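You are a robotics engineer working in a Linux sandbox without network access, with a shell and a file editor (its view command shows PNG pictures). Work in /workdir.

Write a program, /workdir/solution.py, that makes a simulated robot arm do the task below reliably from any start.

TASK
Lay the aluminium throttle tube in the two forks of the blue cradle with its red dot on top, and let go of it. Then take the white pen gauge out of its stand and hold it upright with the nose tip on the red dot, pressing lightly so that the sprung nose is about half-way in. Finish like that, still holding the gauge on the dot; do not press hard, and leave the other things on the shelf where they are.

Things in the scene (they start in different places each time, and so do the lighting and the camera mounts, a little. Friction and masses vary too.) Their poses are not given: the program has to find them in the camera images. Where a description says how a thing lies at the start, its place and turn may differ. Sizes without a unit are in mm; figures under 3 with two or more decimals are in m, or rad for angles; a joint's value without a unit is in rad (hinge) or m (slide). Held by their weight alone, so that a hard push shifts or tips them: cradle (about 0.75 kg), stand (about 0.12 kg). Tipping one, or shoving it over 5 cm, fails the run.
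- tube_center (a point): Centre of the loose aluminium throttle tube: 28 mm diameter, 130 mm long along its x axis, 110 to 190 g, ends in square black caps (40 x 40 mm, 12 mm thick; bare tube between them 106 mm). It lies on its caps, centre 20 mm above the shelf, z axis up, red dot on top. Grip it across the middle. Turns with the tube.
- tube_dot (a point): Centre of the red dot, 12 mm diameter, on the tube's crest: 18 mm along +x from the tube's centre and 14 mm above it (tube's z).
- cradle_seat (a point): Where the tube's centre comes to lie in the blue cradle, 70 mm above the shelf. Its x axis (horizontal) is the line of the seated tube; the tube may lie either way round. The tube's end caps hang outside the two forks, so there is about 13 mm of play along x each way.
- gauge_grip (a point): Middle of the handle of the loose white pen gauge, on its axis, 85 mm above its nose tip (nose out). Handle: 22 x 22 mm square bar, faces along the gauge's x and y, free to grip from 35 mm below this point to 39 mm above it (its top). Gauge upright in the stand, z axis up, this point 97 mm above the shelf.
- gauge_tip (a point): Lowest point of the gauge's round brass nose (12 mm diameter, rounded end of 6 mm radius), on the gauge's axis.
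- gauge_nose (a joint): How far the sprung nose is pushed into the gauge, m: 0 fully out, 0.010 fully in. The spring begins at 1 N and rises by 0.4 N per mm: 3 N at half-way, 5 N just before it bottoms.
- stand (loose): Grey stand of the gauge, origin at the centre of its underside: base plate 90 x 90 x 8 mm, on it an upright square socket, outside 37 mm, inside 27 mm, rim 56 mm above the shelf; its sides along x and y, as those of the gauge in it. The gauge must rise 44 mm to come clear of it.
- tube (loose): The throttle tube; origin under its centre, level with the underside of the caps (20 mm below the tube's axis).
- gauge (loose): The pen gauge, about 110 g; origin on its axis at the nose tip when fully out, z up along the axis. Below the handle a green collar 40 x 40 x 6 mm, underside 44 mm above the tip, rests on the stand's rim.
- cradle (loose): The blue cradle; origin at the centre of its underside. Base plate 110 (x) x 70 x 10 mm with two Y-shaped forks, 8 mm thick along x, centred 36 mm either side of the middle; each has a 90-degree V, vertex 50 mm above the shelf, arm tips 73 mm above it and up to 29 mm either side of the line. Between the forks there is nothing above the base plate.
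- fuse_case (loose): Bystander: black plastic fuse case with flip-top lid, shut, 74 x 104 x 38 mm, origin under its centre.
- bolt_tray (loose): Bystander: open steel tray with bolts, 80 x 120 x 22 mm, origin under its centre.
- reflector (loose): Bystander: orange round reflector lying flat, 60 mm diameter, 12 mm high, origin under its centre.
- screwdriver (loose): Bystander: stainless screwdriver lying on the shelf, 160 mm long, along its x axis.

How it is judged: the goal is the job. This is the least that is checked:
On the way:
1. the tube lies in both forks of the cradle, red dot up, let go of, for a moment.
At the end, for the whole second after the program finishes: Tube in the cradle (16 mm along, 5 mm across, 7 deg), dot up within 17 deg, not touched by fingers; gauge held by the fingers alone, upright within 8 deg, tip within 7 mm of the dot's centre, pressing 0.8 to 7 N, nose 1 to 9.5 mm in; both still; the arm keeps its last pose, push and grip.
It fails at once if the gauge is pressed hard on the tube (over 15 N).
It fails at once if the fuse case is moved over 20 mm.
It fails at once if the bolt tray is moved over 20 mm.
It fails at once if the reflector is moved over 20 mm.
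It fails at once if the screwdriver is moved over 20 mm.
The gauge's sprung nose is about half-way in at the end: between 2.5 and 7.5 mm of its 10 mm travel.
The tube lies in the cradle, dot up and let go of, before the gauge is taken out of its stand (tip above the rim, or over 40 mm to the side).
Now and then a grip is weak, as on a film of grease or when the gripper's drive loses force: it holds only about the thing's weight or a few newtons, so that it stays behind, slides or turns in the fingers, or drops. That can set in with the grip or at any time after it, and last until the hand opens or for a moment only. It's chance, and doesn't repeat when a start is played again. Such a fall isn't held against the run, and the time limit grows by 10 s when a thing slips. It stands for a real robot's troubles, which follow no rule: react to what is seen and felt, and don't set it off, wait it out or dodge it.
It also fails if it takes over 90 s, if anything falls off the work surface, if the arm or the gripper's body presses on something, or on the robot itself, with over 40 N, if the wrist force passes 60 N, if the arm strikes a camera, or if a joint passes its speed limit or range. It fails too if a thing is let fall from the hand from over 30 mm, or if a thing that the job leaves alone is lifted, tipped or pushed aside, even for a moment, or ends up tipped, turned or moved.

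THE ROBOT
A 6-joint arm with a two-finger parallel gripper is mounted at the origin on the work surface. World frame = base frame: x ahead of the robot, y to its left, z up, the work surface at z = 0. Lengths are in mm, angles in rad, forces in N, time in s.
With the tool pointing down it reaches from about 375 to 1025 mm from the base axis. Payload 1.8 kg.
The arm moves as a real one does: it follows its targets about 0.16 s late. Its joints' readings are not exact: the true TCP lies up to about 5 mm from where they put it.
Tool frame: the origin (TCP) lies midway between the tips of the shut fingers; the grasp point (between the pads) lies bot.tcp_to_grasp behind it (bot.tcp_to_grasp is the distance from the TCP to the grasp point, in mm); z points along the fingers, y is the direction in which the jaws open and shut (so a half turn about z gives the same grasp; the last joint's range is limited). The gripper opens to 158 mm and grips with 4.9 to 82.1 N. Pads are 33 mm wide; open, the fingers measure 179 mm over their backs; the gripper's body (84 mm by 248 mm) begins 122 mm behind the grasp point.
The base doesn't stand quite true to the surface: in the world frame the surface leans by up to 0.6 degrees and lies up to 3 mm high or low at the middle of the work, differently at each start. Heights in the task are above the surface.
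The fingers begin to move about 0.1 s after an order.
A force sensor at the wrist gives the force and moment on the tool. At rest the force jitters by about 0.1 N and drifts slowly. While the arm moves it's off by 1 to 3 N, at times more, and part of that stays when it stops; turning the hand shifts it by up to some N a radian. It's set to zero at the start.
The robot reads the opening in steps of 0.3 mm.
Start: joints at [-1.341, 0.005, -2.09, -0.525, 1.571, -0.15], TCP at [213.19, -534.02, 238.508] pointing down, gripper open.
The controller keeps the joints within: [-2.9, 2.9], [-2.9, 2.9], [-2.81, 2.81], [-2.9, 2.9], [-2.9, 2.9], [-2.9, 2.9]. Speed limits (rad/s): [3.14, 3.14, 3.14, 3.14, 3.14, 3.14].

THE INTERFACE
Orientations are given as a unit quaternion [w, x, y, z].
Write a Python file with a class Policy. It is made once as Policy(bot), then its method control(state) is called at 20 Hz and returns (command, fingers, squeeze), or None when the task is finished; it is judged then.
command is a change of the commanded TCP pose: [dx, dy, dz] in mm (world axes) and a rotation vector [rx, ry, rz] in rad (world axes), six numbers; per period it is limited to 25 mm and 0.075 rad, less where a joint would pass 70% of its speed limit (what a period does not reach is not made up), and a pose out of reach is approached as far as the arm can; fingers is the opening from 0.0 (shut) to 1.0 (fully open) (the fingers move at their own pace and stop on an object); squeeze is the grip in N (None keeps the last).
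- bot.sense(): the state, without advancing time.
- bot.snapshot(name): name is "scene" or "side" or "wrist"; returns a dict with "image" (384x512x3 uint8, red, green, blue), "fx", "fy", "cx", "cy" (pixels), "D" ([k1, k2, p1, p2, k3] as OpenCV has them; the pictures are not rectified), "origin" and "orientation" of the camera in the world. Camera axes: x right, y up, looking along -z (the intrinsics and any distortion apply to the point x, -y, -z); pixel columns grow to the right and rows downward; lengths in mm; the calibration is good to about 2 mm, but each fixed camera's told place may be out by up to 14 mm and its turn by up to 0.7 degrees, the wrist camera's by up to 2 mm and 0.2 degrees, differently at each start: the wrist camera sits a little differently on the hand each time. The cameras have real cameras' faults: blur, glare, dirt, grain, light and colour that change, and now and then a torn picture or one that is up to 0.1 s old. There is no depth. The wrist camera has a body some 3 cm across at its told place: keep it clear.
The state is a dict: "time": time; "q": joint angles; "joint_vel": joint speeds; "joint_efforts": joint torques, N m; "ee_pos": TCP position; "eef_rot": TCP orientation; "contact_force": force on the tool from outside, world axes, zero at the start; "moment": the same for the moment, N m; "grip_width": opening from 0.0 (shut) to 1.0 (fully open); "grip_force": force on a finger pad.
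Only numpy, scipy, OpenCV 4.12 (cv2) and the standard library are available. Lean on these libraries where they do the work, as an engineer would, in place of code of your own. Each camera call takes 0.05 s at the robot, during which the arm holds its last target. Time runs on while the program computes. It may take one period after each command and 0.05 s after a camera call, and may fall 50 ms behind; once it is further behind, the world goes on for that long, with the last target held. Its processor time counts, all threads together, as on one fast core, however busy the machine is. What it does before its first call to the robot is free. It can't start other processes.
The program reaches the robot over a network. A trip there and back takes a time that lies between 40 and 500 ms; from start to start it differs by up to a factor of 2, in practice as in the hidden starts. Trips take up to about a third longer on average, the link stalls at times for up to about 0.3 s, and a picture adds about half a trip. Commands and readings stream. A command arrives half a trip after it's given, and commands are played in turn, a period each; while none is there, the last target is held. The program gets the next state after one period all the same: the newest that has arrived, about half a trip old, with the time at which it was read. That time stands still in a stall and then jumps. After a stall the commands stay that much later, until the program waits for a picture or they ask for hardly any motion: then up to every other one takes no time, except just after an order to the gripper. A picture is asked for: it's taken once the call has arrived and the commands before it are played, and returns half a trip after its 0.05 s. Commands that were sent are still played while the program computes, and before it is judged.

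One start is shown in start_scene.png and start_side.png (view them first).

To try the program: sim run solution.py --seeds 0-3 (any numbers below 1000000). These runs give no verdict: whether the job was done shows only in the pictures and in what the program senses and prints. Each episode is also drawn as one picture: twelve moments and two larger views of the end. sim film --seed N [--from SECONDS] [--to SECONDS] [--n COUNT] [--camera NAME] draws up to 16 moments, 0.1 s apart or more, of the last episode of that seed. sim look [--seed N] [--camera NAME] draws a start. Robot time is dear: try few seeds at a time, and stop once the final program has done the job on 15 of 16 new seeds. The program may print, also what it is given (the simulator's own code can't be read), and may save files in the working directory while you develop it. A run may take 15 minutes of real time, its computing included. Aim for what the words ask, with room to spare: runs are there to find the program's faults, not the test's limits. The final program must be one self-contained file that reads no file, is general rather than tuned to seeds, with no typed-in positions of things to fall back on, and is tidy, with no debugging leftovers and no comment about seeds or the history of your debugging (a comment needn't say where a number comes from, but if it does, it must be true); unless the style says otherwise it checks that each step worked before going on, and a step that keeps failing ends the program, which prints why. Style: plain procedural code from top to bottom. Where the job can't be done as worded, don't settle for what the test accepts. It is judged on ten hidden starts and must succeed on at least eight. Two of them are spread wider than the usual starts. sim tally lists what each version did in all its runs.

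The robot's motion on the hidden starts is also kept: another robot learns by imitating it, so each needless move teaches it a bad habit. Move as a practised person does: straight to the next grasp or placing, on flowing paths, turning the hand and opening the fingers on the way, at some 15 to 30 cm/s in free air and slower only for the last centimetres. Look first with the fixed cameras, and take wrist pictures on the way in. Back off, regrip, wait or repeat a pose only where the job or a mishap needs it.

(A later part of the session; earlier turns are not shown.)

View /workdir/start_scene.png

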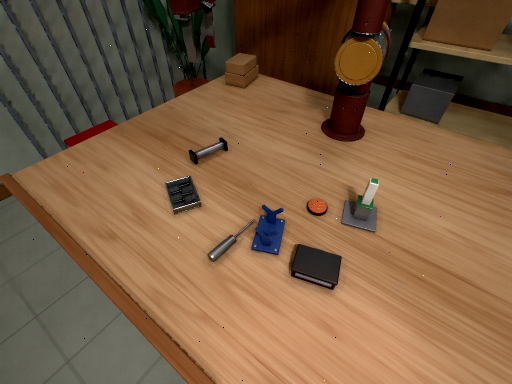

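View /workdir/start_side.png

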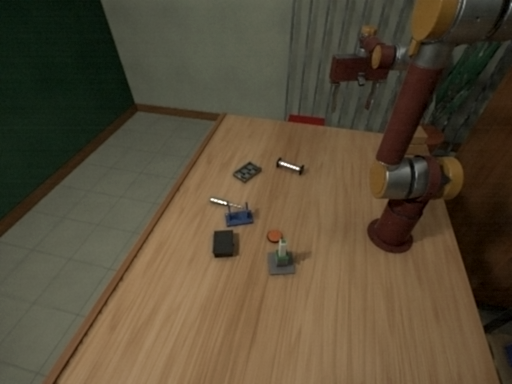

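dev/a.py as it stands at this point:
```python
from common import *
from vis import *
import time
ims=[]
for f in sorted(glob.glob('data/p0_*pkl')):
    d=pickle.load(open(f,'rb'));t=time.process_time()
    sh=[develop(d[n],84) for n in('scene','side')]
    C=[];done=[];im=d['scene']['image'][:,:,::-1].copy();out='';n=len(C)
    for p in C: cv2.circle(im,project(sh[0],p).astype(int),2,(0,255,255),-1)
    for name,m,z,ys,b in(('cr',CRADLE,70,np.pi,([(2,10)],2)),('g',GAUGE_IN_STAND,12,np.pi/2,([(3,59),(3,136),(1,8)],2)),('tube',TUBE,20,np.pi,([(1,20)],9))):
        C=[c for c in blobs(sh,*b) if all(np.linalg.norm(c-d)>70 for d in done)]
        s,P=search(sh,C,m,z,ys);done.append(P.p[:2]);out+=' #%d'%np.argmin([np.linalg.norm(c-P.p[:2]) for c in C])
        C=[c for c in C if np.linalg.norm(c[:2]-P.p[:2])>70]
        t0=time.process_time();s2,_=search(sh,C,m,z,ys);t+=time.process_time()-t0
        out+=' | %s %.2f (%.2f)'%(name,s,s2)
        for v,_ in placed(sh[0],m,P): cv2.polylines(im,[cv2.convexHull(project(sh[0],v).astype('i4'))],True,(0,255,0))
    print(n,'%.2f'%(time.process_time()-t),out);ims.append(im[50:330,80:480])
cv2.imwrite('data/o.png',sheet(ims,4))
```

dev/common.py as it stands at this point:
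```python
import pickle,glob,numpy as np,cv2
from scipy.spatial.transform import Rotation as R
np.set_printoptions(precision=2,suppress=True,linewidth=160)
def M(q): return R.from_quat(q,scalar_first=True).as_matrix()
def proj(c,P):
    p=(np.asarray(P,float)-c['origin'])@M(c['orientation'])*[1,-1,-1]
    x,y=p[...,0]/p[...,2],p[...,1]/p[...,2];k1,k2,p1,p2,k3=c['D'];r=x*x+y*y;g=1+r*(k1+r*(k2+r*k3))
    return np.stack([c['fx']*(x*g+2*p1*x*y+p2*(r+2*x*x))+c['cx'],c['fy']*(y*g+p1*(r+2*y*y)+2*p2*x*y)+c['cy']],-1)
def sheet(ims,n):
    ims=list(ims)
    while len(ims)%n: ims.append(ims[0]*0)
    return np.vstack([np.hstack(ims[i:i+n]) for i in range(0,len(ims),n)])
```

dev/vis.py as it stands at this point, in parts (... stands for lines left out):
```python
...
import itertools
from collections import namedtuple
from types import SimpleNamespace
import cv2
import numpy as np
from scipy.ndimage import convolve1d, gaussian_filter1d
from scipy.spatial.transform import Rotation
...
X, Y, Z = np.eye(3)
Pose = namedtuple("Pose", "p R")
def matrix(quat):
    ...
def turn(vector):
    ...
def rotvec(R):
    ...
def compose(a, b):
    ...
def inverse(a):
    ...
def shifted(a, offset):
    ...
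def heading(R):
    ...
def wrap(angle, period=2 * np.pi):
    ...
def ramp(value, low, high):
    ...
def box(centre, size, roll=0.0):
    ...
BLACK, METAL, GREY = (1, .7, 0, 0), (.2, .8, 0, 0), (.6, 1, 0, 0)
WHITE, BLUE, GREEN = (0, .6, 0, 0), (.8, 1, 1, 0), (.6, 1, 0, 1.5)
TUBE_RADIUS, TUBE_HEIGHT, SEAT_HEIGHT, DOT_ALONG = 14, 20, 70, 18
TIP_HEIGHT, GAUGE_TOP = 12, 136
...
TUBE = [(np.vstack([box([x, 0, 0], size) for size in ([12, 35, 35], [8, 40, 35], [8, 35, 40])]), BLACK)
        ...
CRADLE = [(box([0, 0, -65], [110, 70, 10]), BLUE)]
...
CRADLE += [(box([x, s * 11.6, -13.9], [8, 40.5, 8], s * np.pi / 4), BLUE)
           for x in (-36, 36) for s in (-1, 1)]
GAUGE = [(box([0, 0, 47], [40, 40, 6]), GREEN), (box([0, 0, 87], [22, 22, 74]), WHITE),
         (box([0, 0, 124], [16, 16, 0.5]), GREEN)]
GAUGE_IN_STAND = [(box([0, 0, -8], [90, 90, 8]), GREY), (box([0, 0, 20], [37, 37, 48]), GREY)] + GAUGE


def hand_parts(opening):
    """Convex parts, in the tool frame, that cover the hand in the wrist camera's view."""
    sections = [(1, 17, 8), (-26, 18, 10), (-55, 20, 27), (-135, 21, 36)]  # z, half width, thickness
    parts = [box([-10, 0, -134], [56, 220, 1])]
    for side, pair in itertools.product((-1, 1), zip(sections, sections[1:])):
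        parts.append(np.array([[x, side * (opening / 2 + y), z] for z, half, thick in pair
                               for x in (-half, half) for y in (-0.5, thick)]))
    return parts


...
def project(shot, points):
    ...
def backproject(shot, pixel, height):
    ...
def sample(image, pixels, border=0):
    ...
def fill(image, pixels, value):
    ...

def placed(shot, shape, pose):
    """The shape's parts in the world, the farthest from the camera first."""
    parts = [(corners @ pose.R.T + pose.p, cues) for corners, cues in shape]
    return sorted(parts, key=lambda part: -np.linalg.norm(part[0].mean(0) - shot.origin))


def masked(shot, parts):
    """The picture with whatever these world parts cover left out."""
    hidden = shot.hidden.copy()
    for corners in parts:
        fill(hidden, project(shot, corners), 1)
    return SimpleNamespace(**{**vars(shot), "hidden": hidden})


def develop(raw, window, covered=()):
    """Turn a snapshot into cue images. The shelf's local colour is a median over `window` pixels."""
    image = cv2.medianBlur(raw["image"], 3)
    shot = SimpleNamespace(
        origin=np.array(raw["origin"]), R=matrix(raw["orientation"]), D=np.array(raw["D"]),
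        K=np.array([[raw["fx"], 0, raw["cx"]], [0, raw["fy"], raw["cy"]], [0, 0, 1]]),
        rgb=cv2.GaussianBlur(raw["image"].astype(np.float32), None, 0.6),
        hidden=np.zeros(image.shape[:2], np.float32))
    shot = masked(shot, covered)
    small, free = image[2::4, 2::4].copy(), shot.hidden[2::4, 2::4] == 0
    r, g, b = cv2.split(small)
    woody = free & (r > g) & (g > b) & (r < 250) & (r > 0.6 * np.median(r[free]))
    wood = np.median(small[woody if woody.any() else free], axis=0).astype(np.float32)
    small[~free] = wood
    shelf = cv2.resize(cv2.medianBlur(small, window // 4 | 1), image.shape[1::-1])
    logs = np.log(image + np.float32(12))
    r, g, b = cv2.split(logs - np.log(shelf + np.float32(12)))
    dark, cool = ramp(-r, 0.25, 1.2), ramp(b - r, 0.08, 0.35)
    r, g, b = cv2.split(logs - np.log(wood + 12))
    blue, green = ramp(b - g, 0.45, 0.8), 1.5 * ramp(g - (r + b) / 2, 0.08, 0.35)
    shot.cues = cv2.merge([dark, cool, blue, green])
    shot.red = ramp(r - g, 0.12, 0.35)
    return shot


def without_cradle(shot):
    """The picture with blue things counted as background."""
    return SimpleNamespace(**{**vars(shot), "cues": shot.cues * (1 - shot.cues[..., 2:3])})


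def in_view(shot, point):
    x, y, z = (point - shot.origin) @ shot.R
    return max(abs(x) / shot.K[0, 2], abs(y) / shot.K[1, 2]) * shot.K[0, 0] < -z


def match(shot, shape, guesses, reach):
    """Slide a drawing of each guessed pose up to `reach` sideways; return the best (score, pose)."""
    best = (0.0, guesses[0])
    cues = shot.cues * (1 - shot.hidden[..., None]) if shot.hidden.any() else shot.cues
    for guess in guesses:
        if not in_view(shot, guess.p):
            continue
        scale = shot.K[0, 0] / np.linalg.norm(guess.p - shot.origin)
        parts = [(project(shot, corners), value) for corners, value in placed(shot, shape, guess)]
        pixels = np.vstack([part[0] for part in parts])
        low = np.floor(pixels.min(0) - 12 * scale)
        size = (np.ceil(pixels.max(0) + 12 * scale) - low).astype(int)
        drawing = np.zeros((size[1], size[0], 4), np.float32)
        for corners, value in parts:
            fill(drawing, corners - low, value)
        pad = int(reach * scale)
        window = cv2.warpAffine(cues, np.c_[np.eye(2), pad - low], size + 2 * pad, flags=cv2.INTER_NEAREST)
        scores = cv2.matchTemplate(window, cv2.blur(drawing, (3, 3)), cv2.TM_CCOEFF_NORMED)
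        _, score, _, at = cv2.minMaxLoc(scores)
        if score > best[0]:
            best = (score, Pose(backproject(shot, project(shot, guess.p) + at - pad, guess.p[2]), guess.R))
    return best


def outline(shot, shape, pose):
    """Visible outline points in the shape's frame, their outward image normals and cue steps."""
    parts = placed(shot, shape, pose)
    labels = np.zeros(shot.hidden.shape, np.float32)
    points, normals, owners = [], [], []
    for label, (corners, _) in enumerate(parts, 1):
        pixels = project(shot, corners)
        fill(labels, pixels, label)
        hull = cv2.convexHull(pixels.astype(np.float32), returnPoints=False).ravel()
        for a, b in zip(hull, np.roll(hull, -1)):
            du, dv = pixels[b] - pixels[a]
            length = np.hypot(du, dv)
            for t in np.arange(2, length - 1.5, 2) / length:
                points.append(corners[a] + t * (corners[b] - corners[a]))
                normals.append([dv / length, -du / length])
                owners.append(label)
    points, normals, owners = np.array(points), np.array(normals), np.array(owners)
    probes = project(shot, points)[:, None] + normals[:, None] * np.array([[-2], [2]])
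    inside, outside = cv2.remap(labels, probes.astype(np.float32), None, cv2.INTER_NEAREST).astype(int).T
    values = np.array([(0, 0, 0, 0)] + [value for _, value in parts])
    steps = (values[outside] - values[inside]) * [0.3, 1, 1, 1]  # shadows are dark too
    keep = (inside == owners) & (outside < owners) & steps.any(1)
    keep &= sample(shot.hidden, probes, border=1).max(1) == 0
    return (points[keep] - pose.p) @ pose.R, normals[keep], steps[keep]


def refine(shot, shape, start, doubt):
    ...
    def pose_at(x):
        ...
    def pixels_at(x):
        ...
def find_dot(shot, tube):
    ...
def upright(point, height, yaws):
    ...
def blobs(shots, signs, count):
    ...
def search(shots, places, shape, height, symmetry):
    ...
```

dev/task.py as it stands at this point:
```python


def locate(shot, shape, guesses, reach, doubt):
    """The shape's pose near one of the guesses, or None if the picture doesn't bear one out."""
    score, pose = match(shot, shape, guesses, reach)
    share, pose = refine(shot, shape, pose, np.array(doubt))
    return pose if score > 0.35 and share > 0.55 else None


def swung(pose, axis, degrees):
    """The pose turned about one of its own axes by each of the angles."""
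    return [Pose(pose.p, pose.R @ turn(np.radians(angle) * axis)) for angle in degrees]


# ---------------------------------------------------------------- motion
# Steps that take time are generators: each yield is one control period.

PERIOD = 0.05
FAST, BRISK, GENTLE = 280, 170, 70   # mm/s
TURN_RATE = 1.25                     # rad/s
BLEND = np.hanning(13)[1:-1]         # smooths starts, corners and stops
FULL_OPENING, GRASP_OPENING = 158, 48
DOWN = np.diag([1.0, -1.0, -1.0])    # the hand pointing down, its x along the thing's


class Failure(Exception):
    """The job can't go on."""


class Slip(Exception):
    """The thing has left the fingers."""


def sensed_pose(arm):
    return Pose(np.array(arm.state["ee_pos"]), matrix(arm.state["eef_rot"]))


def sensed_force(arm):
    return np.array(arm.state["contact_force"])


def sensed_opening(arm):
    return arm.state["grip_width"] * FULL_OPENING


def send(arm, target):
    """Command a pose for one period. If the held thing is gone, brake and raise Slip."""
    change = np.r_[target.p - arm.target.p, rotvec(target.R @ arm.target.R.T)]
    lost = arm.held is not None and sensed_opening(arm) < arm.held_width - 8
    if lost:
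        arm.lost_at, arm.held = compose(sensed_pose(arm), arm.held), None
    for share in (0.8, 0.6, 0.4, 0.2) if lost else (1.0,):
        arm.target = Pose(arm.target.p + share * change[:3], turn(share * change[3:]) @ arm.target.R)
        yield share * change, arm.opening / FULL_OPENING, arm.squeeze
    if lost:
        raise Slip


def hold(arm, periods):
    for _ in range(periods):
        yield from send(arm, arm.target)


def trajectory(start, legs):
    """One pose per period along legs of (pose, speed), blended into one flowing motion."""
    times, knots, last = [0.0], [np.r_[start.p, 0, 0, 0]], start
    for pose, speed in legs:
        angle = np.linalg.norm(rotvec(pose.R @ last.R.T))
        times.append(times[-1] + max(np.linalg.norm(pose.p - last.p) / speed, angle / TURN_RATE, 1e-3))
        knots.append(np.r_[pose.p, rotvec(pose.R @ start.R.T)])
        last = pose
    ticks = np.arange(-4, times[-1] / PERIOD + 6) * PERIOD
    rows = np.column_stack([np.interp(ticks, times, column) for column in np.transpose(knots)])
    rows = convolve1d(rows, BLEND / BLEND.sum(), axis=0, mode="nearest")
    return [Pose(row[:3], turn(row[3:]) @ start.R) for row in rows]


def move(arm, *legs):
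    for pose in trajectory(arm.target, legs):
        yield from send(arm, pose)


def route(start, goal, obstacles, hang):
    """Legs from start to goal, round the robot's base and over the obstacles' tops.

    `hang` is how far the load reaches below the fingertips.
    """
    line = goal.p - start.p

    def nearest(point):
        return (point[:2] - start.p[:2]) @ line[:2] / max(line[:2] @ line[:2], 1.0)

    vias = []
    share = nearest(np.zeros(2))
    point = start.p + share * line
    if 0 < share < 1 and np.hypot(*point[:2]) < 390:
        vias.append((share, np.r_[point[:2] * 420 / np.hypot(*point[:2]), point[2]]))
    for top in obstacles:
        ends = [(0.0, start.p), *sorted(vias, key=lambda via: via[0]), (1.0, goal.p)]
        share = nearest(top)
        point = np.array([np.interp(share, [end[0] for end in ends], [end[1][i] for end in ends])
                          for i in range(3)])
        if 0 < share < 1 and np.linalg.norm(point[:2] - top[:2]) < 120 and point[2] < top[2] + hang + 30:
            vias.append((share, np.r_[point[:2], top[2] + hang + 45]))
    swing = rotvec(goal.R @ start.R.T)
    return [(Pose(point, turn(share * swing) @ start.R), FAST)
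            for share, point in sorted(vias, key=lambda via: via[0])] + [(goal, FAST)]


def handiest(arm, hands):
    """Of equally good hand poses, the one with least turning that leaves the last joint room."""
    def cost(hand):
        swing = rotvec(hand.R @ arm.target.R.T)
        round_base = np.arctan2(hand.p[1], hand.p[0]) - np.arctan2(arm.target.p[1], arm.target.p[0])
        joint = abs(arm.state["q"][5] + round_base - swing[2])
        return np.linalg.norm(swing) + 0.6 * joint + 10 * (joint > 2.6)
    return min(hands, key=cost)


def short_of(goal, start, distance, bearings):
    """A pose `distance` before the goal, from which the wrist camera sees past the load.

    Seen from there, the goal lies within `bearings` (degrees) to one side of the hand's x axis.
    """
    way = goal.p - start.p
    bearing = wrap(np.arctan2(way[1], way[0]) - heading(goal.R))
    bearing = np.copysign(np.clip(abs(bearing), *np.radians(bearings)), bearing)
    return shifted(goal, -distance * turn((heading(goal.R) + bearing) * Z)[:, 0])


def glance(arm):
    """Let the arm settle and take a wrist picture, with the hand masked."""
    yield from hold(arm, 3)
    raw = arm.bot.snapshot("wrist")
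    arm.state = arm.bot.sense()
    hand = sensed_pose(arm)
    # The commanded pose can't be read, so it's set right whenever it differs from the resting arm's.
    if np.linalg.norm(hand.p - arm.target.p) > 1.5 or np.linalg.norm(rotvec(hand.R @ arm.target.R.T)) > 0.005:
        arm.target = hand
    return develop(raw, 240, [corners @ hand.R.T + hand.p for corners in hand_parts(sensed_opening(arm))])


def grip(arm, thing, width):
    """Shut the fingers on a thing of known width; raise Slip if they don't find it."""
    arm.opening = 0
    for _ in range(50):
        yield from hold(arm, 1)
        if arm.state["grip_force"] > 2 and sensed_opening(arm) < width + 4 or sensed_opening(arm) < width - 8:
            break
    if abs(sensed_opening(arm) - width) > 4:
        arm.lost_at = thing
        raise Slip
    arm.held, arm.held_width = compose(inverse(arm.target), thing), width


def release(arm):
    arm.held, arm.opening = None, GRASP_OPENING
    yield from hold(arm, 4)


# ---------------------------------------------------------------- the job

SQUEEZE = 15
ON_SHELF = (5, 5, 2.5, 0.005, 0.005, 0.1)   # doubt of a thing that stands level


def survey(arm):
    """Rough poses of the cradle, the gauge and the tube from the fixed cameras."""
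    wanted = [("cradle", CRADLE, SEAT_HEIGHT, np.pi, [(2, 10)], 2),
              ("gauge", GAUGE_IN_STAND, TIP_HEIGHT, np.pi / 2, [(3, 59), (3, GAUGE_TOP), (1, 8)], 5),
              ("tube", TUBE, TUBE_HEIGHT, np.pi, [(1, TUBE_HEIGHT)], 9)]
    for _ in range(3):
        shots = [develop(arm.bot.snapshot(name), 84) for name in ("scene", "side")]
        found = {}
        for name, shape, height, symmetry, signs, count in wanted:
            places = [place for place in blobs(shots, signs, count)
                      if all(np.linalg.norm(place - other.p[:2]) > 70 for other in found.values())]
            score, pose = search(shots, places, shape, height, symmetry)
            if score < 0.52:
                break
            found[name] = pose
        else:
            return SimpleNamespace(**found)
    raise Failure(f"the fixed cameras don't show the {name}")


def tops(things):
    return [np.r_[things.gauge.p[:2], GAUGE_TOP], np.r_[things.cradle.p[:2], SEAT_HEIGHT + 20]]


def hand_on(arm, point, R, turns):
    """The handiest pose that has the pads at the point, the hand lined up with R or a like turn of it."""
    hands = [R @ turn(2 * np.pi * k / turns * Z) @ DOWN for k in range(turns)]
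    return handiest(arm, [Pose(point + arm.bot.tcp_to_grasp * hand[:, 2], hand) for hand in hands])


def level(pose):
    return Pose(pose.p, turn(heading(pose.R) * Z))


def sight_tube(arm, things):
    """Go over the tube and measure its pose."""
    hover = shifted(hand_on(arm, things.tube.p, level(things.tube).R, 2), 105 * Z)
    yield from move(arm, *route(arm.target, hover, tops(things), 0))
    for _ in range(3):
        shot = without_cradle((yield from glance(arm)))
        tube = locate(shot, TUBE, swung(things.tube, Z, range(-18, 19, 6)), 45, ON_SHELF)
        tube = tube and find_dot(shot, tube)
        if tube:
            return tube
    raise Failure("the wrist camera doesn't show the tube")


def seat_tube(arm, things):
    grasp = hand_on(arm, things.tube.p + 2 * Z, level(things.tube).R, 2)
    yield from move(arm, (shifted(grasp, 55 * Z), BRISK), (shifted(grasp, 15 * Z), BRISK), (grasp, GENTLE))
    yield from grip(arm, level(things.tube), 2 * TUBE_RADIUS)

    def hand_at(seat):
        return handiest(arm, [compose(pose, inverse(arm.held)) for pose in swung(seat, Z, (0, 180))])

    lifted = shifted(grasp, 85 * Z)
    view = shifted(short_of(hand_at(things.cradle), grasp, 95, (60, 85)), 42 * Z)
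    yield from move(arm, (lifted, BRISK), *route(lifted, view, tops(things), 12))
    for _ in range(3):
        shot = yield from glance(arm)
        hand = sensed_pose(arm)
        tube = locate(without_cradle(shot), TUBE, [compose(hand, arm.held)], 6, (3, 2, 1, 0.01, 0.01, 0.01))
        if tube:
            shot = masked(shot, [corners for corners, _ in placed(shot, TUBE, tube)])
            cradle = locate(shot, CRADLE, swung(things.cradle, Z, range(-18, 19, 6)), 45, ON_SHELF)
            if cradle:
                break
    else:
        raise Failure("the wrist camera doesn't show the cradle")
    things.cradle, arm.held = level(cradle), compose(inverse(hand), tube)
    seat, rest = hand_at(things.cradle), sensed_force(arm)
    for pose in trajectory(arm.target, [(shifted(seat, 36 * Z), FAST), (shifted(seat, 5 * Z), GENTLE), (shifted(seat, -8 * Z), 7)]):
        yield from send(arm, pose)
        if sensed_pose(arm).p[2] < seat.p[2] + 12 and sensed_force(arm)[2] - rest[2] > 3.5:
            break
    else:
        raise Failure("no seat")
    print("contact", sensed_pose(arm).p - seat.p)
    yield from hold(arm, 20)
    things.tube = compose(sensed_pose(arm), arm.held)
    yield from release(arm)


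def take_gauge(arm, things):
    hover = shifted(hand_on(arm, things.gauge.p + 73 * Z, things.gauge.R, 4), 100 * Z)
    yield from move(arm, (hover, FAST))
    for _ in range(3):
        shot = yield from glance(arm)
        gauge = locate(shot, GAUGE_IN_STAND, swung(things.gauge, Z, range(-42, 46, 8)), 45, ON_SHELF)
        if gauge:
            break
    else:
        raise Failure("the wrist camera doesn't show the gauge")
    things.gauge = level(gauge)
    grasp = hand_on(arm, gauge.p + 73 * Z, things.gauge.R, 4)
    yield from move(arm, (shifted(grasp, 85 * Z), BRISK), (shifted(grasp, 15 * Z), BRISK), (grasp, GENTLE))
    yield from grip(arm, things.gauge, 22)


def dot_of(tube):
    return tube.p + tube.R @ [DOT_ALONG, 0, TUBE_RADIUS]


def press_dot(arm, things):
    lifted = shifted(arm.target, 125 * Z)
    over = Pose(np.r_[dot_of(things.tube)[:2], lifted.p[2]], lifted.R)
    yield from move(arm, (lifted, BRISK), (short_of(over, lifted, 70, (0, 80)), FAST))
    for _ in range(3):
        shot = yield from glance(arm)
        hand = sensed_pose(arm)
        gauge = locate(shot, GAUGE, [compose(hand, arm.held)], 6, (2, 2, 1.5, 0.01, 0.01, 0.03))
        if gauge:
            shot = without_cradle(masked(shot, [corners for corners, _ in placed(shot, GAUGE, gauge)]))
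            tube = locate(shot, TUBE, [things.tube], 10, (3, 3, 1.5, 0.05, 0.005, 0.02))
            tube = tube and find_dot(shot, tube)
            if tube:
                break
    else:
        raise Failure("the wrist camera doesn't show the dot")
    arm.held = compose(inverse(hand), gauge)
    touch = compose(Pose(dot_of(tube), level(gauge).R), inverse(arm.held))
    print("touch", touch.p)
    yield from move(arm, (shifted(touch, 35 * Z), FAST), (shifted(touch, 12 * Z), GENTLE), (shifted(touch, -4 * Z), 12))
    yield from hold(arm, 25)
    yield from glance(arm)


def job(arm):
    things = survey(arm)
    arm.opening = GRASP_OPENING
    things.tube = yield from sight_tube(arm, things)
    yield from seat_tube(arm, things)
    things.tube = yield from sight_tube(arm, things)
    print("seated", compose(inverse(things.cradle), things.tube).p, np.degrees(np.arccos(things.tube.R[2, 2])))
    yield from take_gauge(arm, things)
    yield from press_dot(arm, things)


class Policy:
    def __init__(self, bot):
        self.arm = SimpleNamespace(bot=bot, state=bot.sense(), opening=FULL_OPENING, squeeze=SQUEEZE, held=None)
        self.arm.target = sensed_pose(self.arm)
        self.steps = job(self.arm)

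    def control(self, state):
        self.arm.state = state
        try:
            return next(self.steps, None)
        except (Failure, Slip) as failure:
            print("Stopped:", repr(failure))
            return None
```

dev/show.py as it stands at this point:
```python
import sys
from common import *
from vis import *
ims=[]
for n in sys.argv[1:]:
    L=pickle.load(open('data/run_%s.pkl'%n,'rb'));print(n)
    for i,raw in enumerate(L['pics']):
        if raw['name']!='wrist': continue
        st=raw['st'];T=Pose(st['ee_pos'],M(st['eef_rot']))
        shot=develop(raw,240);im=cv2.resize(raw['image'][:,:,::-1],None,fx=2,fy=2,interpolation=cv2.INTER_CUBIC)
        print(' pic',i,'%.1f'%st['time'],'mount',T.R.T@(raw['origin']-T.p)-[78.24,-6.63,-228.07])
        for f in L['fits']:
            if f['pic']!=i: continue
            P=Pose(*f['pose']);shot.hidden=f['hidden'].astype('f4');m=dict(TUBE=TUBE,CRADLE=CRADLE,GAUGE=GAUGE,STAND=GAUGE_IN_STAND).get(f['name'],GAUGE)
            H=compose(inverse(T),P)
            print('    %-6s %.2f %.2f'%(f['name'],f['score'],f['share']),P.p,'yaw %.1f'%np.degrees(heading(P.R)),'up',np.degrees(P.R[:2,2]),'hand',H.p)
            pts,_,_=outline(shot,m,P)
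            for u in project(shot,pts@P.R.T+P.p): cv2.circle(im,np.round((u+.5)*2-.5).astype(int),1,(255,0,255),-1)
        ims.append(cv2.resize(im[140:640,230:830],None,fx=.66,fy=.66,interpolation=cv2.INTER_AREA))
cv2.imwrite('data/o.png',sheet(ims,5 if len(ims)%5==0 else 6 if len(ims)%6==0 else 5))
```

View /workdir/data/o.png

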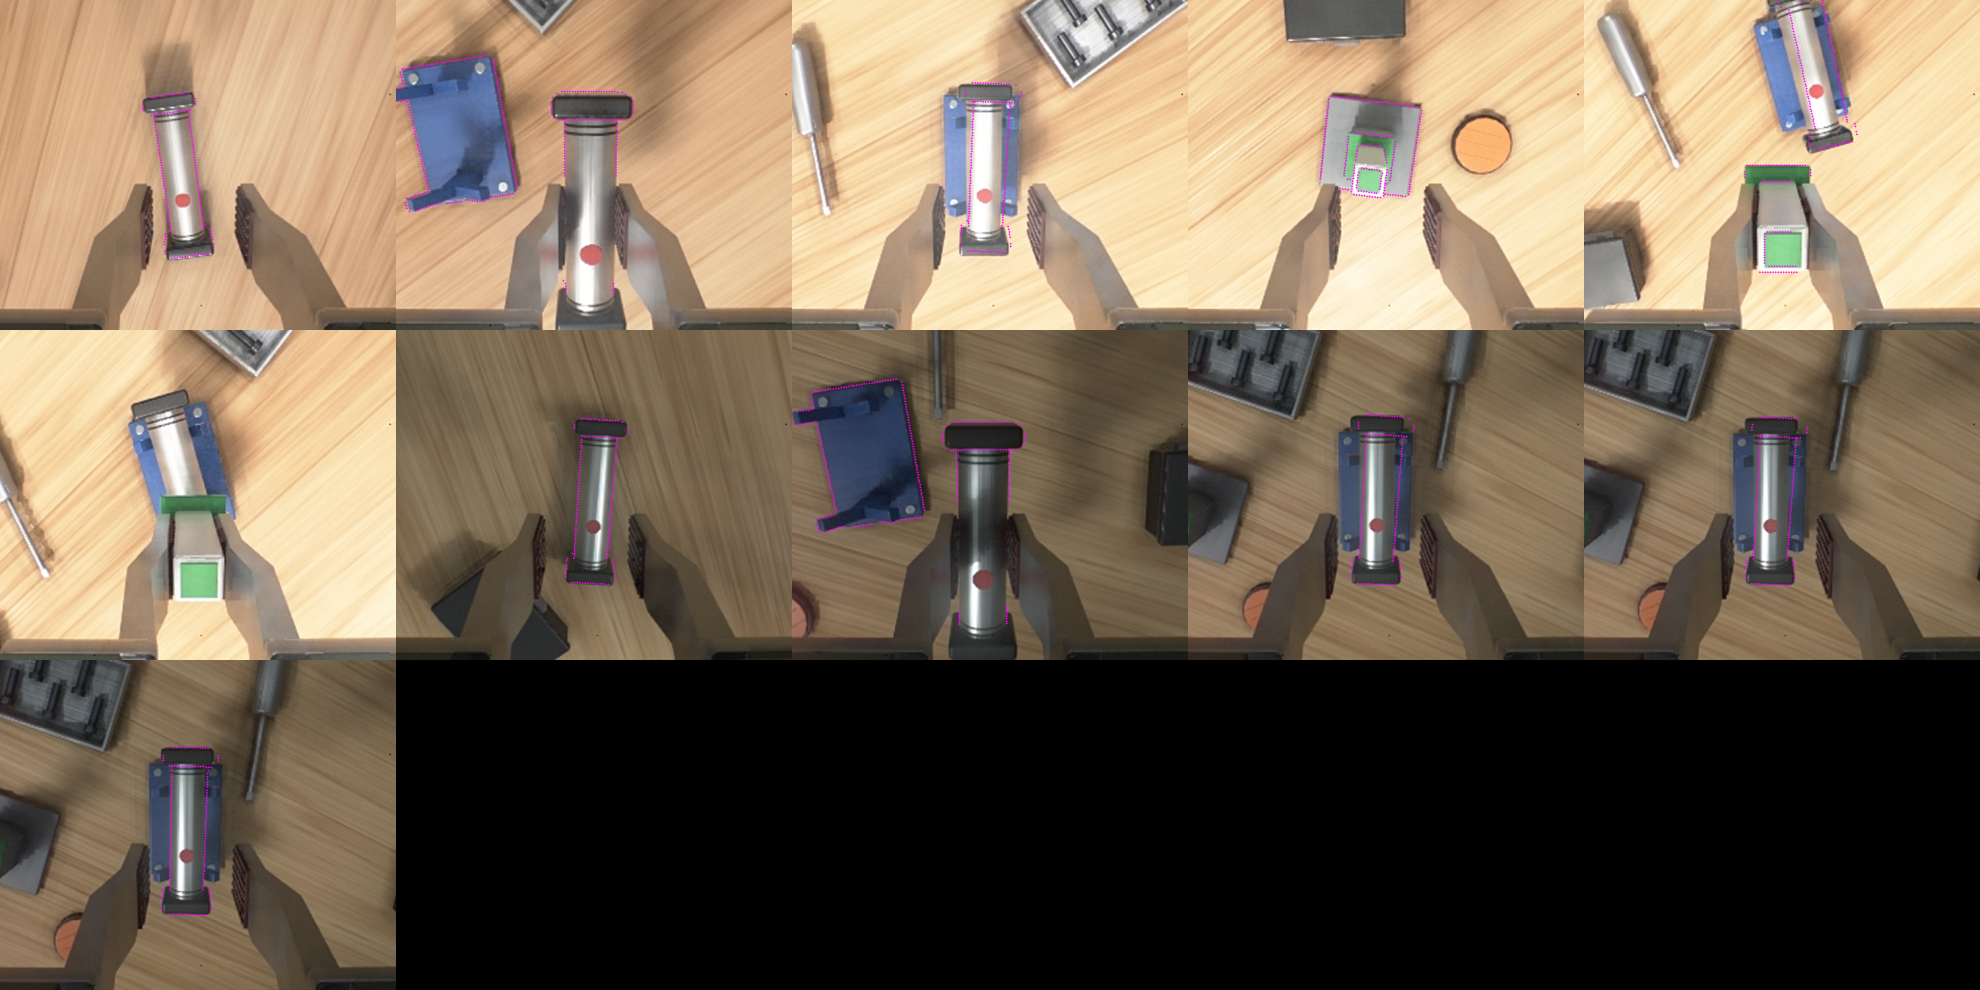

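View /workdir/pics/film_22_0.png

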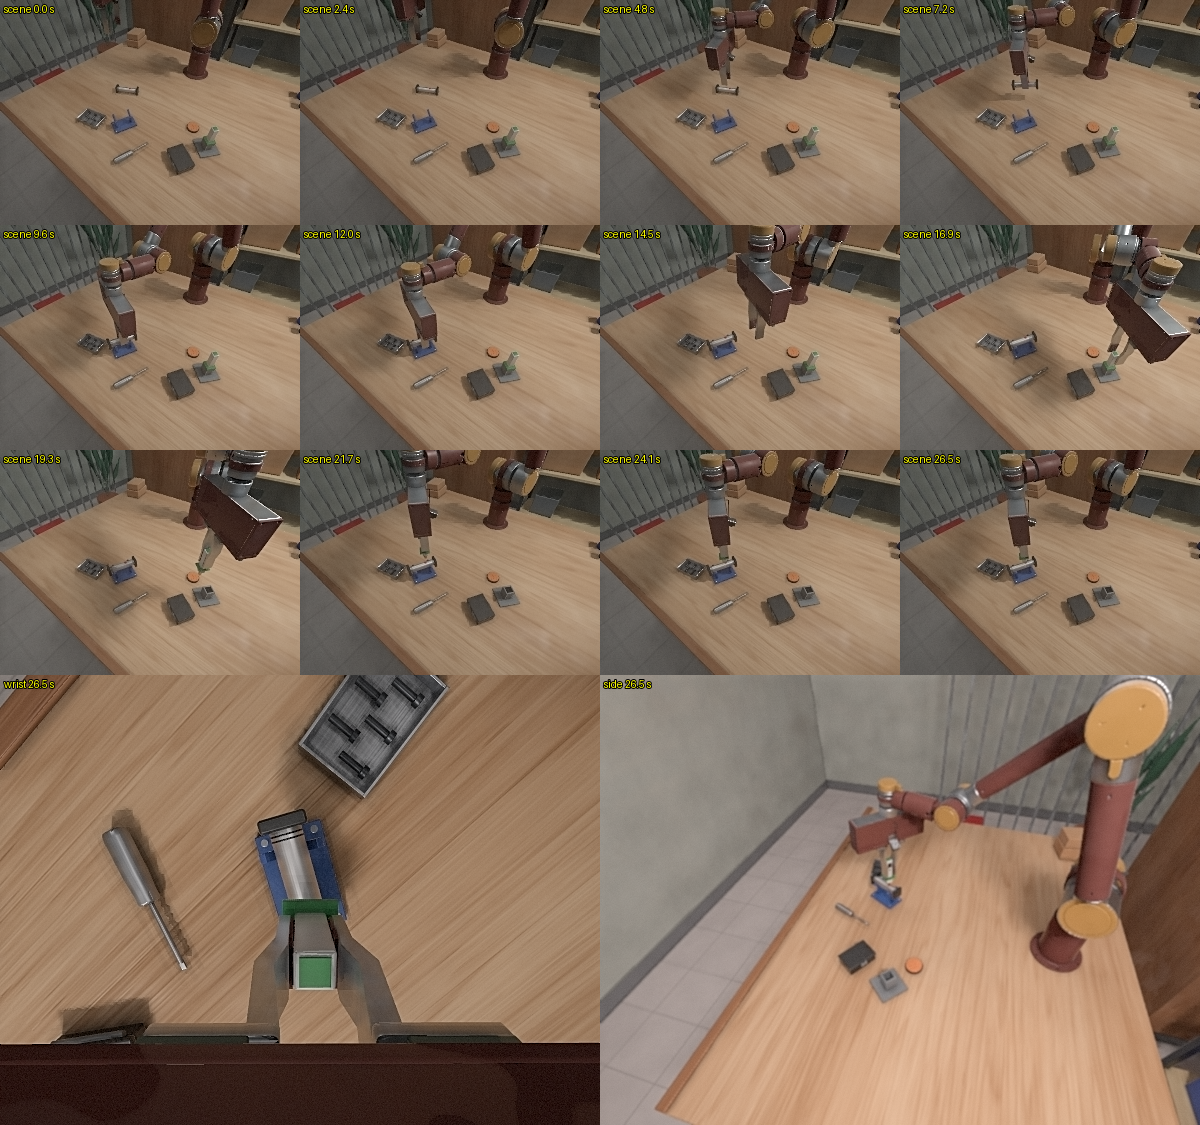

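```bash
cd /workdir; python3 - <<'E'
s=open('dev/vis.py').read()
def rep(a,b):
    global s
    assert a in s,a
    s=s.replace(a,b)
a=s.index("def masked");b=s.index("def develop")
s=s[:a]+'''def masked(shot, shape, pose):
    """The picture with whatever the shape covers left out."""
    hidden = shot.hidden.copy()
    for corners, _ in placed(shot, shape, pose):
        fill(hidden, project(shot, corners), 1)
    return SimpleNamespace(**{**vars(shot), "hidden": hidden})


def against(shot, cradle):
    """The picture with the cradle known to be in the background."""
    backdrop = np.zeros_like(shot.cues)
    for corners, cues in placed(shot, CRADLE, cradle):
        fill(backdrop, project(shot, corners), cues)
    return SimpleNamespace(**{**vars(shot), "backdrop": backdrop})


'''+s[b:]
a=s.index("def without_cradle");b=s.index("def in_view")
s=s[:a]+s[b:]
rep("def develop(raw, window, covered=()):","def develop(raw, window, hand_shape=(), hand=None):")
rep("        hidden=np.zeros(image.shape[:2], np.float32))\n    shot = masked(shot, covered)","        hidden=np.zeros(image.shape[:2], np.float32), backdrop=None, hand=hand)\n    shot = masked(shot, hand_shape, hand)")
rep("def hand_parts(","def hand_shape(")
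rep("hand_shape=(), hand=None","cover=(), hand=None");rep("masked(shot, hand_shape, hand)","masked(shot, cover, hand)")
rep("    return parts\n","    return [(corners, None) for corners in parts]\n")
rep("if shot.hidden.any() else shot.cues\n","if shot.hidden.any() else shot.cues\n    if shot.backdrop is not None:\n        cues = cues * (1 - cv2.dilate(cues[..., 2] * shot.backdrop[..., 2], None))[..., None]\n")
rep("""    steps = (values[outside] - values[inside]) * [0.3, 1, 1, 1]  # shadows are dark too
""","""    steps = values[outside] - values[inside]
    if shot.backdrop is not None:
        steps += sample(shot.backdrop, probes)[:, 1] * (outside == 0)[:, None]
    steps *= [0.3, 1, 1, 1]  # shadows are dark too
""")
open('dev/vis.py','w').write(s)

s=open('dev/task.py').read()
a=s.index("def glance");b=s.index("def grip")
s=s[:a]+'''def camera_pose(raw):
    return Pose(np.array(raw["origin"]), matrix(raw["orientation"]))


def glance(arm):
    """Let the arm come to rest and take a wrist picture, with the hand masked."""
    yield from hold(arm, 3)
    raw = arm.bot.snapshot("wrist")
    arm.state = arm.bot.sense()
    hand = compose(camera_pose(raw), inverse(arm.mount))
    if np.linalg.norm(hand.p - arm.target.p) > 8 or np.linalg.norm(rotvec(hand.R @ arm.target.R.T)) > 0.04:
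        arm.target = hand  # the controller has cut a command short
    return develop(raw, 240, hand_shape(sensed_opening(arm)), hand)


def observe(arm, measure):
    """What `measure` finds in a wrist picture, or None.

    A second picture gets past a torn one, a third from a little aside past glare and dirt.
    """
    for attempt in range(3):
        if attempt == 2:
            yield from move(arm, (shifted(arm.target, 12 * Z - 25 * arm.target.R[:, 0]), BRISK))
        result = measure((yield from glance(arm)))
        if result is not None:
            return result
    return None


'''+s[b:]
s=s[:s.index("# ---------------------------------------------------------------- the job")]
rep('''def swung(''','''def locate_held(shot, shape, held, slides):
    """Where a held thing is, also if it has slid down or turned between the pads; or None."""
    pads = shot.hand.p - 12 * shot.hand.R[:, 2]
    expected = compose(shot.hand, held)
    swings = [turn(np.radians(angle) * shot.hand.R[:, 1]) for angle in range(-48, 49, 8)]
    guesses = [Pose(pads + R @ (expected.p - pads - slide * Z), R @ expected.R)
               for R in swings for slide in slides]
    pose = locate(shot, shape, guesses, 10, (6, 6, 6, 0.1, 0.1, 0.03))
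    if pose and (abs(pose.p[2] - expected.p[2]) > 6 or np.linalg.norm(rotvec(pose.R @ expected.R.T)) > 0.12):
        return pose
    return locate(shot, shape, [expected], 8, (2, 2, 1.5, 0.01, 0.01, 0.01))


def swung(''')
s+='''# ---------------------------------------------------------------- the job

START = np.array([213.19, -534.02, 238.508])   # the commanded TCP; the arm sags below it at first
SQUEEZE = 30
LEVEL = (5, 5, 2.5, 0.005, 0.005, 0.1)         # doubt of a thing that stands level
GAUGE_GRIP = 73                                # the pads' height above the gauge's tip
NOSE_FORCE, NOSE_RATE, NOSE_DEPTH = 3.0, 0.4, 5.0


def survey(arm):
    """Rough poses of the cradle, the gauge and the tube from the fixed cameras."""
    wanted = [("cradle", CRADLE, SEAT_HEIGHT, np.pi, [(2, 10)], 2),
              ("gauge", GAUGE_IN_STAND, TIP_HEIGHT, np.pi / 2, [(3, 59), (3, GAUGE_TOP), (1, 8)], 5),
              ("tube", TUBE, TUBE_HEIGHT, np.pi, [(1, TUBE_HEIGHT)], 9)]
    for _ in range(3):
        shots = [develop(arm.bot.snapshot(name), 84) for name in ("scene", "side")]
        found = {}
        for name, shape, height, symmetry, signs, count in wanted:
            places = [place for place in blobs(shots, signs, count)
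                      if all(np.linalg.norm(place - other.p[:2]) > 70 for other in found.values())]
            score, pose = search(shots, places, shape, height, symmetry)
            if score < 0.52:
                break
            found[name] = pose
        else:
            return SimpleNamespace(**found)
    raise Failure(f"the fixed cameras don't show the {name}")


def tops(things):
    return [np.r_[things.gauge.p[:2], GAUGE_TOP], np.r_[things.cradle.p[:2], SEAT_HEIGHT + 20]]


def hand_on(arm, point, R, turns):
    """The handiest pose with the pads at the point and the hand lined up with R, or with a like turn."""
    hands = [R @ turn(2 * np.pi * k / turns * Z) @ DOWN for k in range(turns)]
    return handiest(arm, [Pose(point + arm.bot.tcp_to_grasp * hand[:, 2], hand) for hand in hands])


def level(pose):
    return Pose(pose.p, turn(heading(pose.R) * Z))


def roll_of(tube):
    """How far the dot is turned from the top about the tube's x axis."""
    return np.arctan2(tube.R[2, 1], tube.R[2, 2])


def dot_of(tube):
    return tube.p + tube.R @ [DOT_ALONG, 0, TUBE_RADIUS]


def is_seated(tube, cradle):
    along, across, up = np.abs(compose(inverse(cradle), tube).p)
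    return along < 15 and across < 3.5 and up < 9 and abs(tube.R[:, 0] @ cradle.R[:, 0]) > np.cos(0.08)


def locate_seated(shot, things):
    """The tube's pose if it lies in the cradle about as it was laid there, else None."""
    cradle = locate(masked(shot, TUBE, things.tube), CRADLE, [things.cradle], 5, (2, 2, 1.5, 0.005, 0.005, 0.02))
    if cradle is None:
        return None
    x, R = cradle.R[:, 0], level(cradle).R @ turn(np.pi * Z * (things.tube.R[:, 0] @ cradle.R[:, 0] < 0))
    guesses = [Pose(cradle.p + along * x, R @ turn(roll_of(things.tube) * X)) for along in range(-12, 13, 2)]
    tube = locate(against(shot, cradle), TUBE, guesses, 0, (3, 0.7, 1, 0.05, 0.005, 0.01))
    if tube:
        things.cradle = level(cradle)
    return tube


def sight_tube(arm, things):
    """Go over the tube and measure its pose; False if it isn't there."""
    seated = is_seated(things.tube, things.cradle)
    hover = shifted(hand_on(arm, things.tube.p, level(things.tube).R, 2), 105 * Z)
    yield from move(arm, *route(arm.target, hover, tops(things), 0))
    dotless = []

    def measure(shot):
        tube = locate_seated(shot, things) if seated else locate(
            against(shot, things.cradle), TUBE, swung(things.tube, Z, range(-18, 19, 6)), 45, LEVEL)
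        if tube is None:
            return None
        dotless.append(tube)
        return find_dot(shot, tube)

    tube = yield from observe(arm, measure)
    if tube is None and dotless:
        # The dot is underneath. Roll it round always the same way, as seen along the cradle.
        tube = dotless[-1]
        tube = swung(tube, Z, [180 * (tube.R[:, 0] @ things.cradle.R[:, 0] < 0)])[0]
        tube = min(swung(tube, X, (0, 90, 180, 270)), key=lambda pose: abs(roll_of(pose) - 2.3))
    things.tube = tube or things.tube
    return tube is not None


def find_tube(arm, things, near):
    """Find the tube again after it has got away, with the wrist camera or else the fixed ones."""
    arm.opening = GRASP_OPENING
    R = level(arm.target).R
    above = Pose(np.r_[near[:2], 175] - 50 * R[:, 0], R @ DOWN)
    yield from move(arm, (shifted(arm.target, max(150 - arm.target.p[2], 0) * Z), BRISK), (above, FAST))
    shot = against((yield from glance(arm)), things.cradle)
    guesses = upright(near, TUBE_HEIGHT, np.arange(15) * np.pi / 15)
    score, things.tube = match(shot, TUBE, guesses, 170)
    seat_score, seated = match(shot, TUBE, swung(things.cradle, X, (0, 30, 60)), 14)
    if seat_score > max(score - 0.05, 0.45):
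        things.tube = Pose(things.cradle.p, seated.R)
    elif score < 0.55:
        shots = [develop(arm.bot.snapshot(name), 84) for name in ("scene", "side")]
        fixed_score, tube = search(shots, blobs(shots, [(1, TUBE_HEIGHT)], 12), TUBE, TUBE_HEIGHT, np.pi)
        if fixed_score > score:
            things.tube = tube


def lower_into_seat(arm, seat, legs):
    """Follow the legs, then creep down until the forks take the tube, and let go."""
    rest = sensed_force(arm)[2]
    for pose in trajectory(arm.target, [*legs, (shifted(seat, 7 * Z), 55), (shifted(seat, -12 * Z), 9)]):
        yield from send(arm, pose)
        if sensed_pose(arm).p[2] < seat.p[2] + 10 and sensed_force(arm)[2] - rest > 3:
            break
    else:
        raise Failure("the tube meets nothing where the cradle should be")
    print("contact", seat.R.T @ (sensed_pose(arm).p - seat.p))
    touched = Pose(np.r_[seat.p[:2], sensed_pose(arm).p[2] - 1.5], seat.R)
    excess = touched.p - arm.target.p
    for _ in range(3):
        yield from send(arm, shifted(arm.target, excess / 3))
    tube = compose(touched, arm.held)
    yield from release(arm)
    return tube


def seat_tube(arm, things):
    """Grasp the tube and lay it in the cradle, rolling the dot upwards as far as the hand can lean."""
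    seated, roll = is_seated(things.tube, things.cradle), roll_of(things.tube)
    lean = np.radians(35 if np.linalg.norm((things.gauge.p - things.cradle.p)[:2]) > 240 else 18)
    lean_before = np.clip(roll / 2, -lean, lean) if seated else 0.0
    roll_after = roll - lean_before - np.clip(roll - lean_before, -lean, lean)
    if not seated:
        roll_after = 0.0 if abs(roll) < 0.4 else roll_after
        things.tube = Pose(things.tube.p, things.tube.R @ turn(-wrap(roll, np.pi / 2) * X))  # it lies on its caps

    R = level(things.tube).R @ turn(lean_before * X)
    grasp = hand_on(arm, things.tube.p + 2 * R[:, 2], R, 2)
    yield from move(arm, (shifted(grasp, 55 * R[:, 2]), BRISK), (shifted(grasp, 15 * R[:, 2]), BRISK), (grasp, GENTLE))
    yield from grip(arm, things.tube, 2 * TUBE_RADIUS)

    def hand_at_seat():
        return handiest(arm, [compose(Pose(seat.p, seat.R @ turn(roll_after * X)), inverse(arm.held))
                              for seat in swung(things.cradle, Z, (0, 180))])

    def measure(shot):
        tube = locate_held(shot, TUBE, arm.held, (0,))
        cradle = tube and locate(masked(shot, TUBE, tube), CRADLE, swung(things.cradle, Z, range(-18, 19, 6)), 45, LEVEL)
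        return cradle and (level(cradle), compose(inverse(shot.hand), tube))

    if seated:
        legs = [(shifted(grasp, 14 * Z), GENTLE), (shifted(hand_at_seat(), 14 * Z), GENTLE)]
    else:
        lifted = shifted(grasp, 85 * Z)
        view = hand_at_seat()
        view = shifted(short_of(Pose(view.p, level(view).R @ DOWN), grasp, 95, (60, 85)), 42 * Z)
        yield from move(arm, (lifted, BRISK), *route(lifted, view, tops(things), 12))
        seen = yield from observe(arm, measure)
        if seen is None:
            raise Failure("the wrist camera doesn't show the cradle and the tube in the hand")
        things.cradle, arm.held = seen
        legs = [(shifted(hand_at_seat(), 36 * Z), FAST)]
    tube = yield from lower_into_seat(arm, hand_at_seat(), legs)
    things.tube = Pose(things.cradle.p, tube.R)


def take_gauge(arm, things):
    """Grasp the gauge in its stand."""
    arm.opening = GRASP_OPENING
    hover = shifted(hand_on(arm, things.gauge.p + GAUGE_GRIP * Z, things.gauge.R, 4), 100 * Z)
    yield from move(arm, (hover, FAST))
    gauge = yield from observe(
        arm, lambda shot: locate(shot, GAUGE_IN_STAND, swung(things.gauge, Z, range(-42, 46, 8)), 45, LEVEL))
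    if gauge is None:
        raise Failure("the wrist camera doesn't show the gauge in its stand")
    things.gauge = level(gauge)
    grasp = hand_on(arm, gauge.p + GAUGE_GRIP * Z, things.gauge.R, 4)
    yield from move(arm, (shifted(grasp, 85 * Z), BRISK), (shifted(grasp, 15 * Z), BRISK), (grasp, GENTLE))
    yield from grip(arm, things.gauge, 22)


def stood_up(gauge):
    """The gauge's orientation, set upright by the smallest turn."""
    return Rotation.align_vectors(Z, gauge.R[:, 2])[0].as_matrix() @ gauge.R


def aim_gauge(arm, things):
    """From beside the dot, measure it and the held gauge; return the hand's pose for first touch."""
    def measure(shot):
        gauge = locate_held(shot, GAUGE, arm.held, range(0, 57, 8))
        shot = gauge and masked(shot, GAUGE, gauge)
        tube = gauge and locate_seated(shot, things)
        tube = tube and find_dot(shot, tube)
        return tube and (tube, gauge, compose(inverse(shot.hand), gauge))

    seen = yield from observe(arm, measure)
    if seen is None:
        raise Failure("the wrist camera doesn't show the seated tube's dot and the gauge in the hand")
    things.tube, gauge, arm.held = seen
    return compose(Pose(dot_of(things.tube), stood_up(gauge)), inverse(arm.held))


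def press(arm, touch):
    """Come down on the dot until the force is that of the half-sunk nose. Return the unloaded force."""
    heights, forces = [], []

    def feel():
        """Note the reading; return the unloaded force, taken on the slow stretch above the dot."""
        heights.append(sensed_pose(arm).p[2] - touch.p[2])
        forces.append(sensed_force(arm)[2])
        rest = np.median(forces[:4])
        free = [force for height, force in zip(heights, forces) if 3 < height < 11]
        return np.clip(np.median(free), rest - 1.5, rest + 1.5) if free else rest

    legs = [(shifted(touch, 35 * Z), FAST), (shifted(touch, 12 * Z), GENTLE), (shifted(touch, -NOSE_DEPTH * Z), 13)]
    for pose in trajectory(arm.target, legs):
        yield from send(arm, pose)
        zero = feel()
        if heights[-1] < 15 and np.mean(forces[-2:]) - zero > 2:
            break

    goal = arm.target.p[2] - touch.p[2]
    for _ in range(200):
        zero = feel()
        push, height = np.mean(forces[-5:]) - zero, np.mean(heights[-5:])
        command = arm.target.p[2] - touch.p[2]
        still = np.ptp(heights[-8:]) < 0.3 and abs(command - height) < 1.5
        if still and abs(push - NOSE_FORCE) < 0.35 and abs(goal - command) < 0.05:
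            print("pressed", round(push, 2), "at", round(height, 1), "zero", round(zero, 2), round(np.median(forces[:4]), 2))
            return zero
        if push > 1.2:
            estimate = height + (push - NOSE_FORCE) / NOSE_RATE
            goal = estimate if abs(estimate - goal) > 0.7 else goal
        elif still:
            goal = height - NOSE_DEPTH + 1
        if goal < arm.held.p[2] * -1:
            break
        yield from send(arm, shifted(arm.target, np.clip(goal - command, -0.6, 0.6) * Z))
    raise Failure("the gauge's nose doesn't take up a steady light force")


def job(arm):
    arm.mount = camera_pose(arm.bot.snapshot("wrist"))
    arm.state = arm.bot.sense()
    arm.mount = compose(inverse(sensed_pose(arm)), arm.mount)
    things = survey(arm)

    arm.opening = GRASP_OPENING
    for _ in range(8):
        if not (yield from sight_tube(arm, things)):
            print("The tube isn't where expected; looking for it.")
            yield from find_tube(arm, things, things.tube.p)
            continue
        print("tube", compose(inverse(things.cradle), things.tube).p, np.degrees(roll_of(things.tube)).round(1))
        if is_seated(things.tube, things.cradle) and abs(roll_of(things.tube)) < np.radians(11):
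            break
        try:
            yield from seat_tube(arm, things)
        except Slip:
            print("The tube has slipped; taking it again.")
            yield from find_tube(arm, things, arm.lost_at.p)
    else:
        raise Failure("the tube doesn't come to lie in the cradle with its dot up")

    for _ in range(4):
        try:
            yield from take_gauge(arm, things)
            lifted = shifted(arm.target, 125 * Z)
            over = Pose(np.r_[dot_of(things.tube)[:2], lifted.p[2]], lifted.R)
            yield from move(arm, (shifted(arm.target, 15 * Z), GENTLE), (lifted, BRISK), (short_of(over, lifted, 70, (0, 80)), FAST))
            touch = yield from aim_gauge(arm, things)
            yield from press(arm, touch)
            shot = yield from glance(arm)
            gauge = locate_held(shot, GAUGE, arm.held, range(-16, 17, 8))
            print("final", gauge and (gauge.p - dot_of(things.tube), np.degrees(gauge.R[:2, 2])))
            return
        except Slip:
            print("The gauge has slipped; taking it again.")
    raise Failure("the gauge keeps slipping")


class Policy:
    def __init__(self, bot):
        state = bot.sense()
        target = Pose(START, turn(heading(matrix(state["eef_rot"])) * Z) @ DOWN)
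        self.arm = SimpleNamespace(bot=bot, state=state, target=target, opening=FULL_OPENING, squeeze=SQUEEZE, held=None)
        self.steps = job(self.arm)

    def control(self, state):
        self.arm.state = state
        try:
            return next(self.steps, None)
        except Failure as failure:
            print("Stopped:", failure)
            return None
'''
open('dev/task.py','w').write(s)
s=open('dev/show.py').read()
rep("shot=develop(raw,240);","T=compose(Pose(raw['origin'],M(raw['orientation'])),inverse(mount)) if i else T;mount=compose(inverse(T),Pose(raw['origin'],M(raw['orientation'])))\n        if not i: continue\n        shot=develop(raw,240);")
rep(",'mount',T.R.T@(raw['origin']-T.p)-[78.24,-6.63,-228.07])",",T.p)")
open('dev/show.py','w').write(s)
E
cat > dev/grips.py <<'E'
import sys
from common import *
for n in sys.argv[1:]:
    L=pickle.load(open('data/run_%s.pkl'%n,'rb'));S=L['st']
    ev=[(round(s['time'],1),s['where'].split('/')[0],round(s['grip_force'],1)) for a,s,b in zip(S,S[1:],S[4:]) if s['cmd'] and s['cmd'][1]==0 and a['grip_force']>0 and s['grip_force']<0.85*s['cmd'][2] and s['grip_force']<=a['grip_force']]
    print(n,len(ev),ev[:2],ev[-1:], 'minF', min([e[2] for e in ev],default=None))
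E
cat dev/vis.py dev/task.py dev/tail.py > dev/try.py; sim run dev/try.py --seeds 1-4 | grep -v drawn
```

```text
seed 1: ran (32.8 s, 1.23 s of it while the program computed)
  peaks (forces smoothed over 0.04 s; joint_speed as a share of its limit): {'wrist_N': 20.79, 'joint_speed': 0.37}
  printed:
    tube [-167.3 -315.9  -49.3] 0.8
    contact [ 0.7  1.1 -1.2]
    tube [ 1.3 -0.3  0.5] -0.4
    pressed 3.14 at -15.1 zero -1.25 -1.38
    final (array([  0.3,   0.4, -15.8]), array([ 0. , -0.1]))
    /workdir/data/run_7997.pkl
seed 2: ran (27.48 s, 0.85 s of it while the program computed)
  peaks (forces smoothed over 0.04 s; joint_speed as a share of its limit): {'wrist_N': 18.24, 'joint_speed': 0.22}
  printed:
    tube [101.1 219.6 -49.4] 0.8
    contact [ 0.5  0.  -3.2]
    tube [-1.6  0.2  0.4] -2.7
    pressed 2.67 at -13.0 zero -2.13 -2.54
    final (array([  0.2,   0.6, -14.8]), array([ 0.1, -0.3]))
    /workdir/data/run_7998.pkl
seed 3: ran (25.21 s, 1.13 s of it while the program computed)
  peaks (forces smoothed over 0.04 s; joint_speed as a share of its limit): {'wrist_N': 11.08, 'joint_speed': 0.27}
  printed:
    tube [-126.9 -291.9  -50.9] -0.4
    contact [ 0.8  0.6 -0.9]
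    tube [ 5.2 -0.3  0.4] -2.4
    pressed 3.12 at -4.4 zero -1.3 -1.34
    final (array([-0.4, -0.1, -4.2]), array([ 0. , -0.2]))
    /workdir/data/run_8001.pkl
seed 4: ran (34.76 s, 0.9 s of it while the program computed)
  peaks (forces smoothed over 0.04 s; joint_speed as a share of its limit): {'wrist_N': 13.11, 'joint_speed': 0.36}
  printed:
    tube [-56.5 267.1 -49.9] 0.2
    contact [ 1.2  0.5 -2.5]
    tube [-6.1 -0.1  0.2] -2.6
    The gauge has slipped; taking it again.
    pressed 3.05 at -15.4 zero -2.42 -2.32
    final (array([ -0. ,  -0. , -15.6]), array([ 0. , -0.1]))
    /workdir/data/run_8002.pkl
4 run
```

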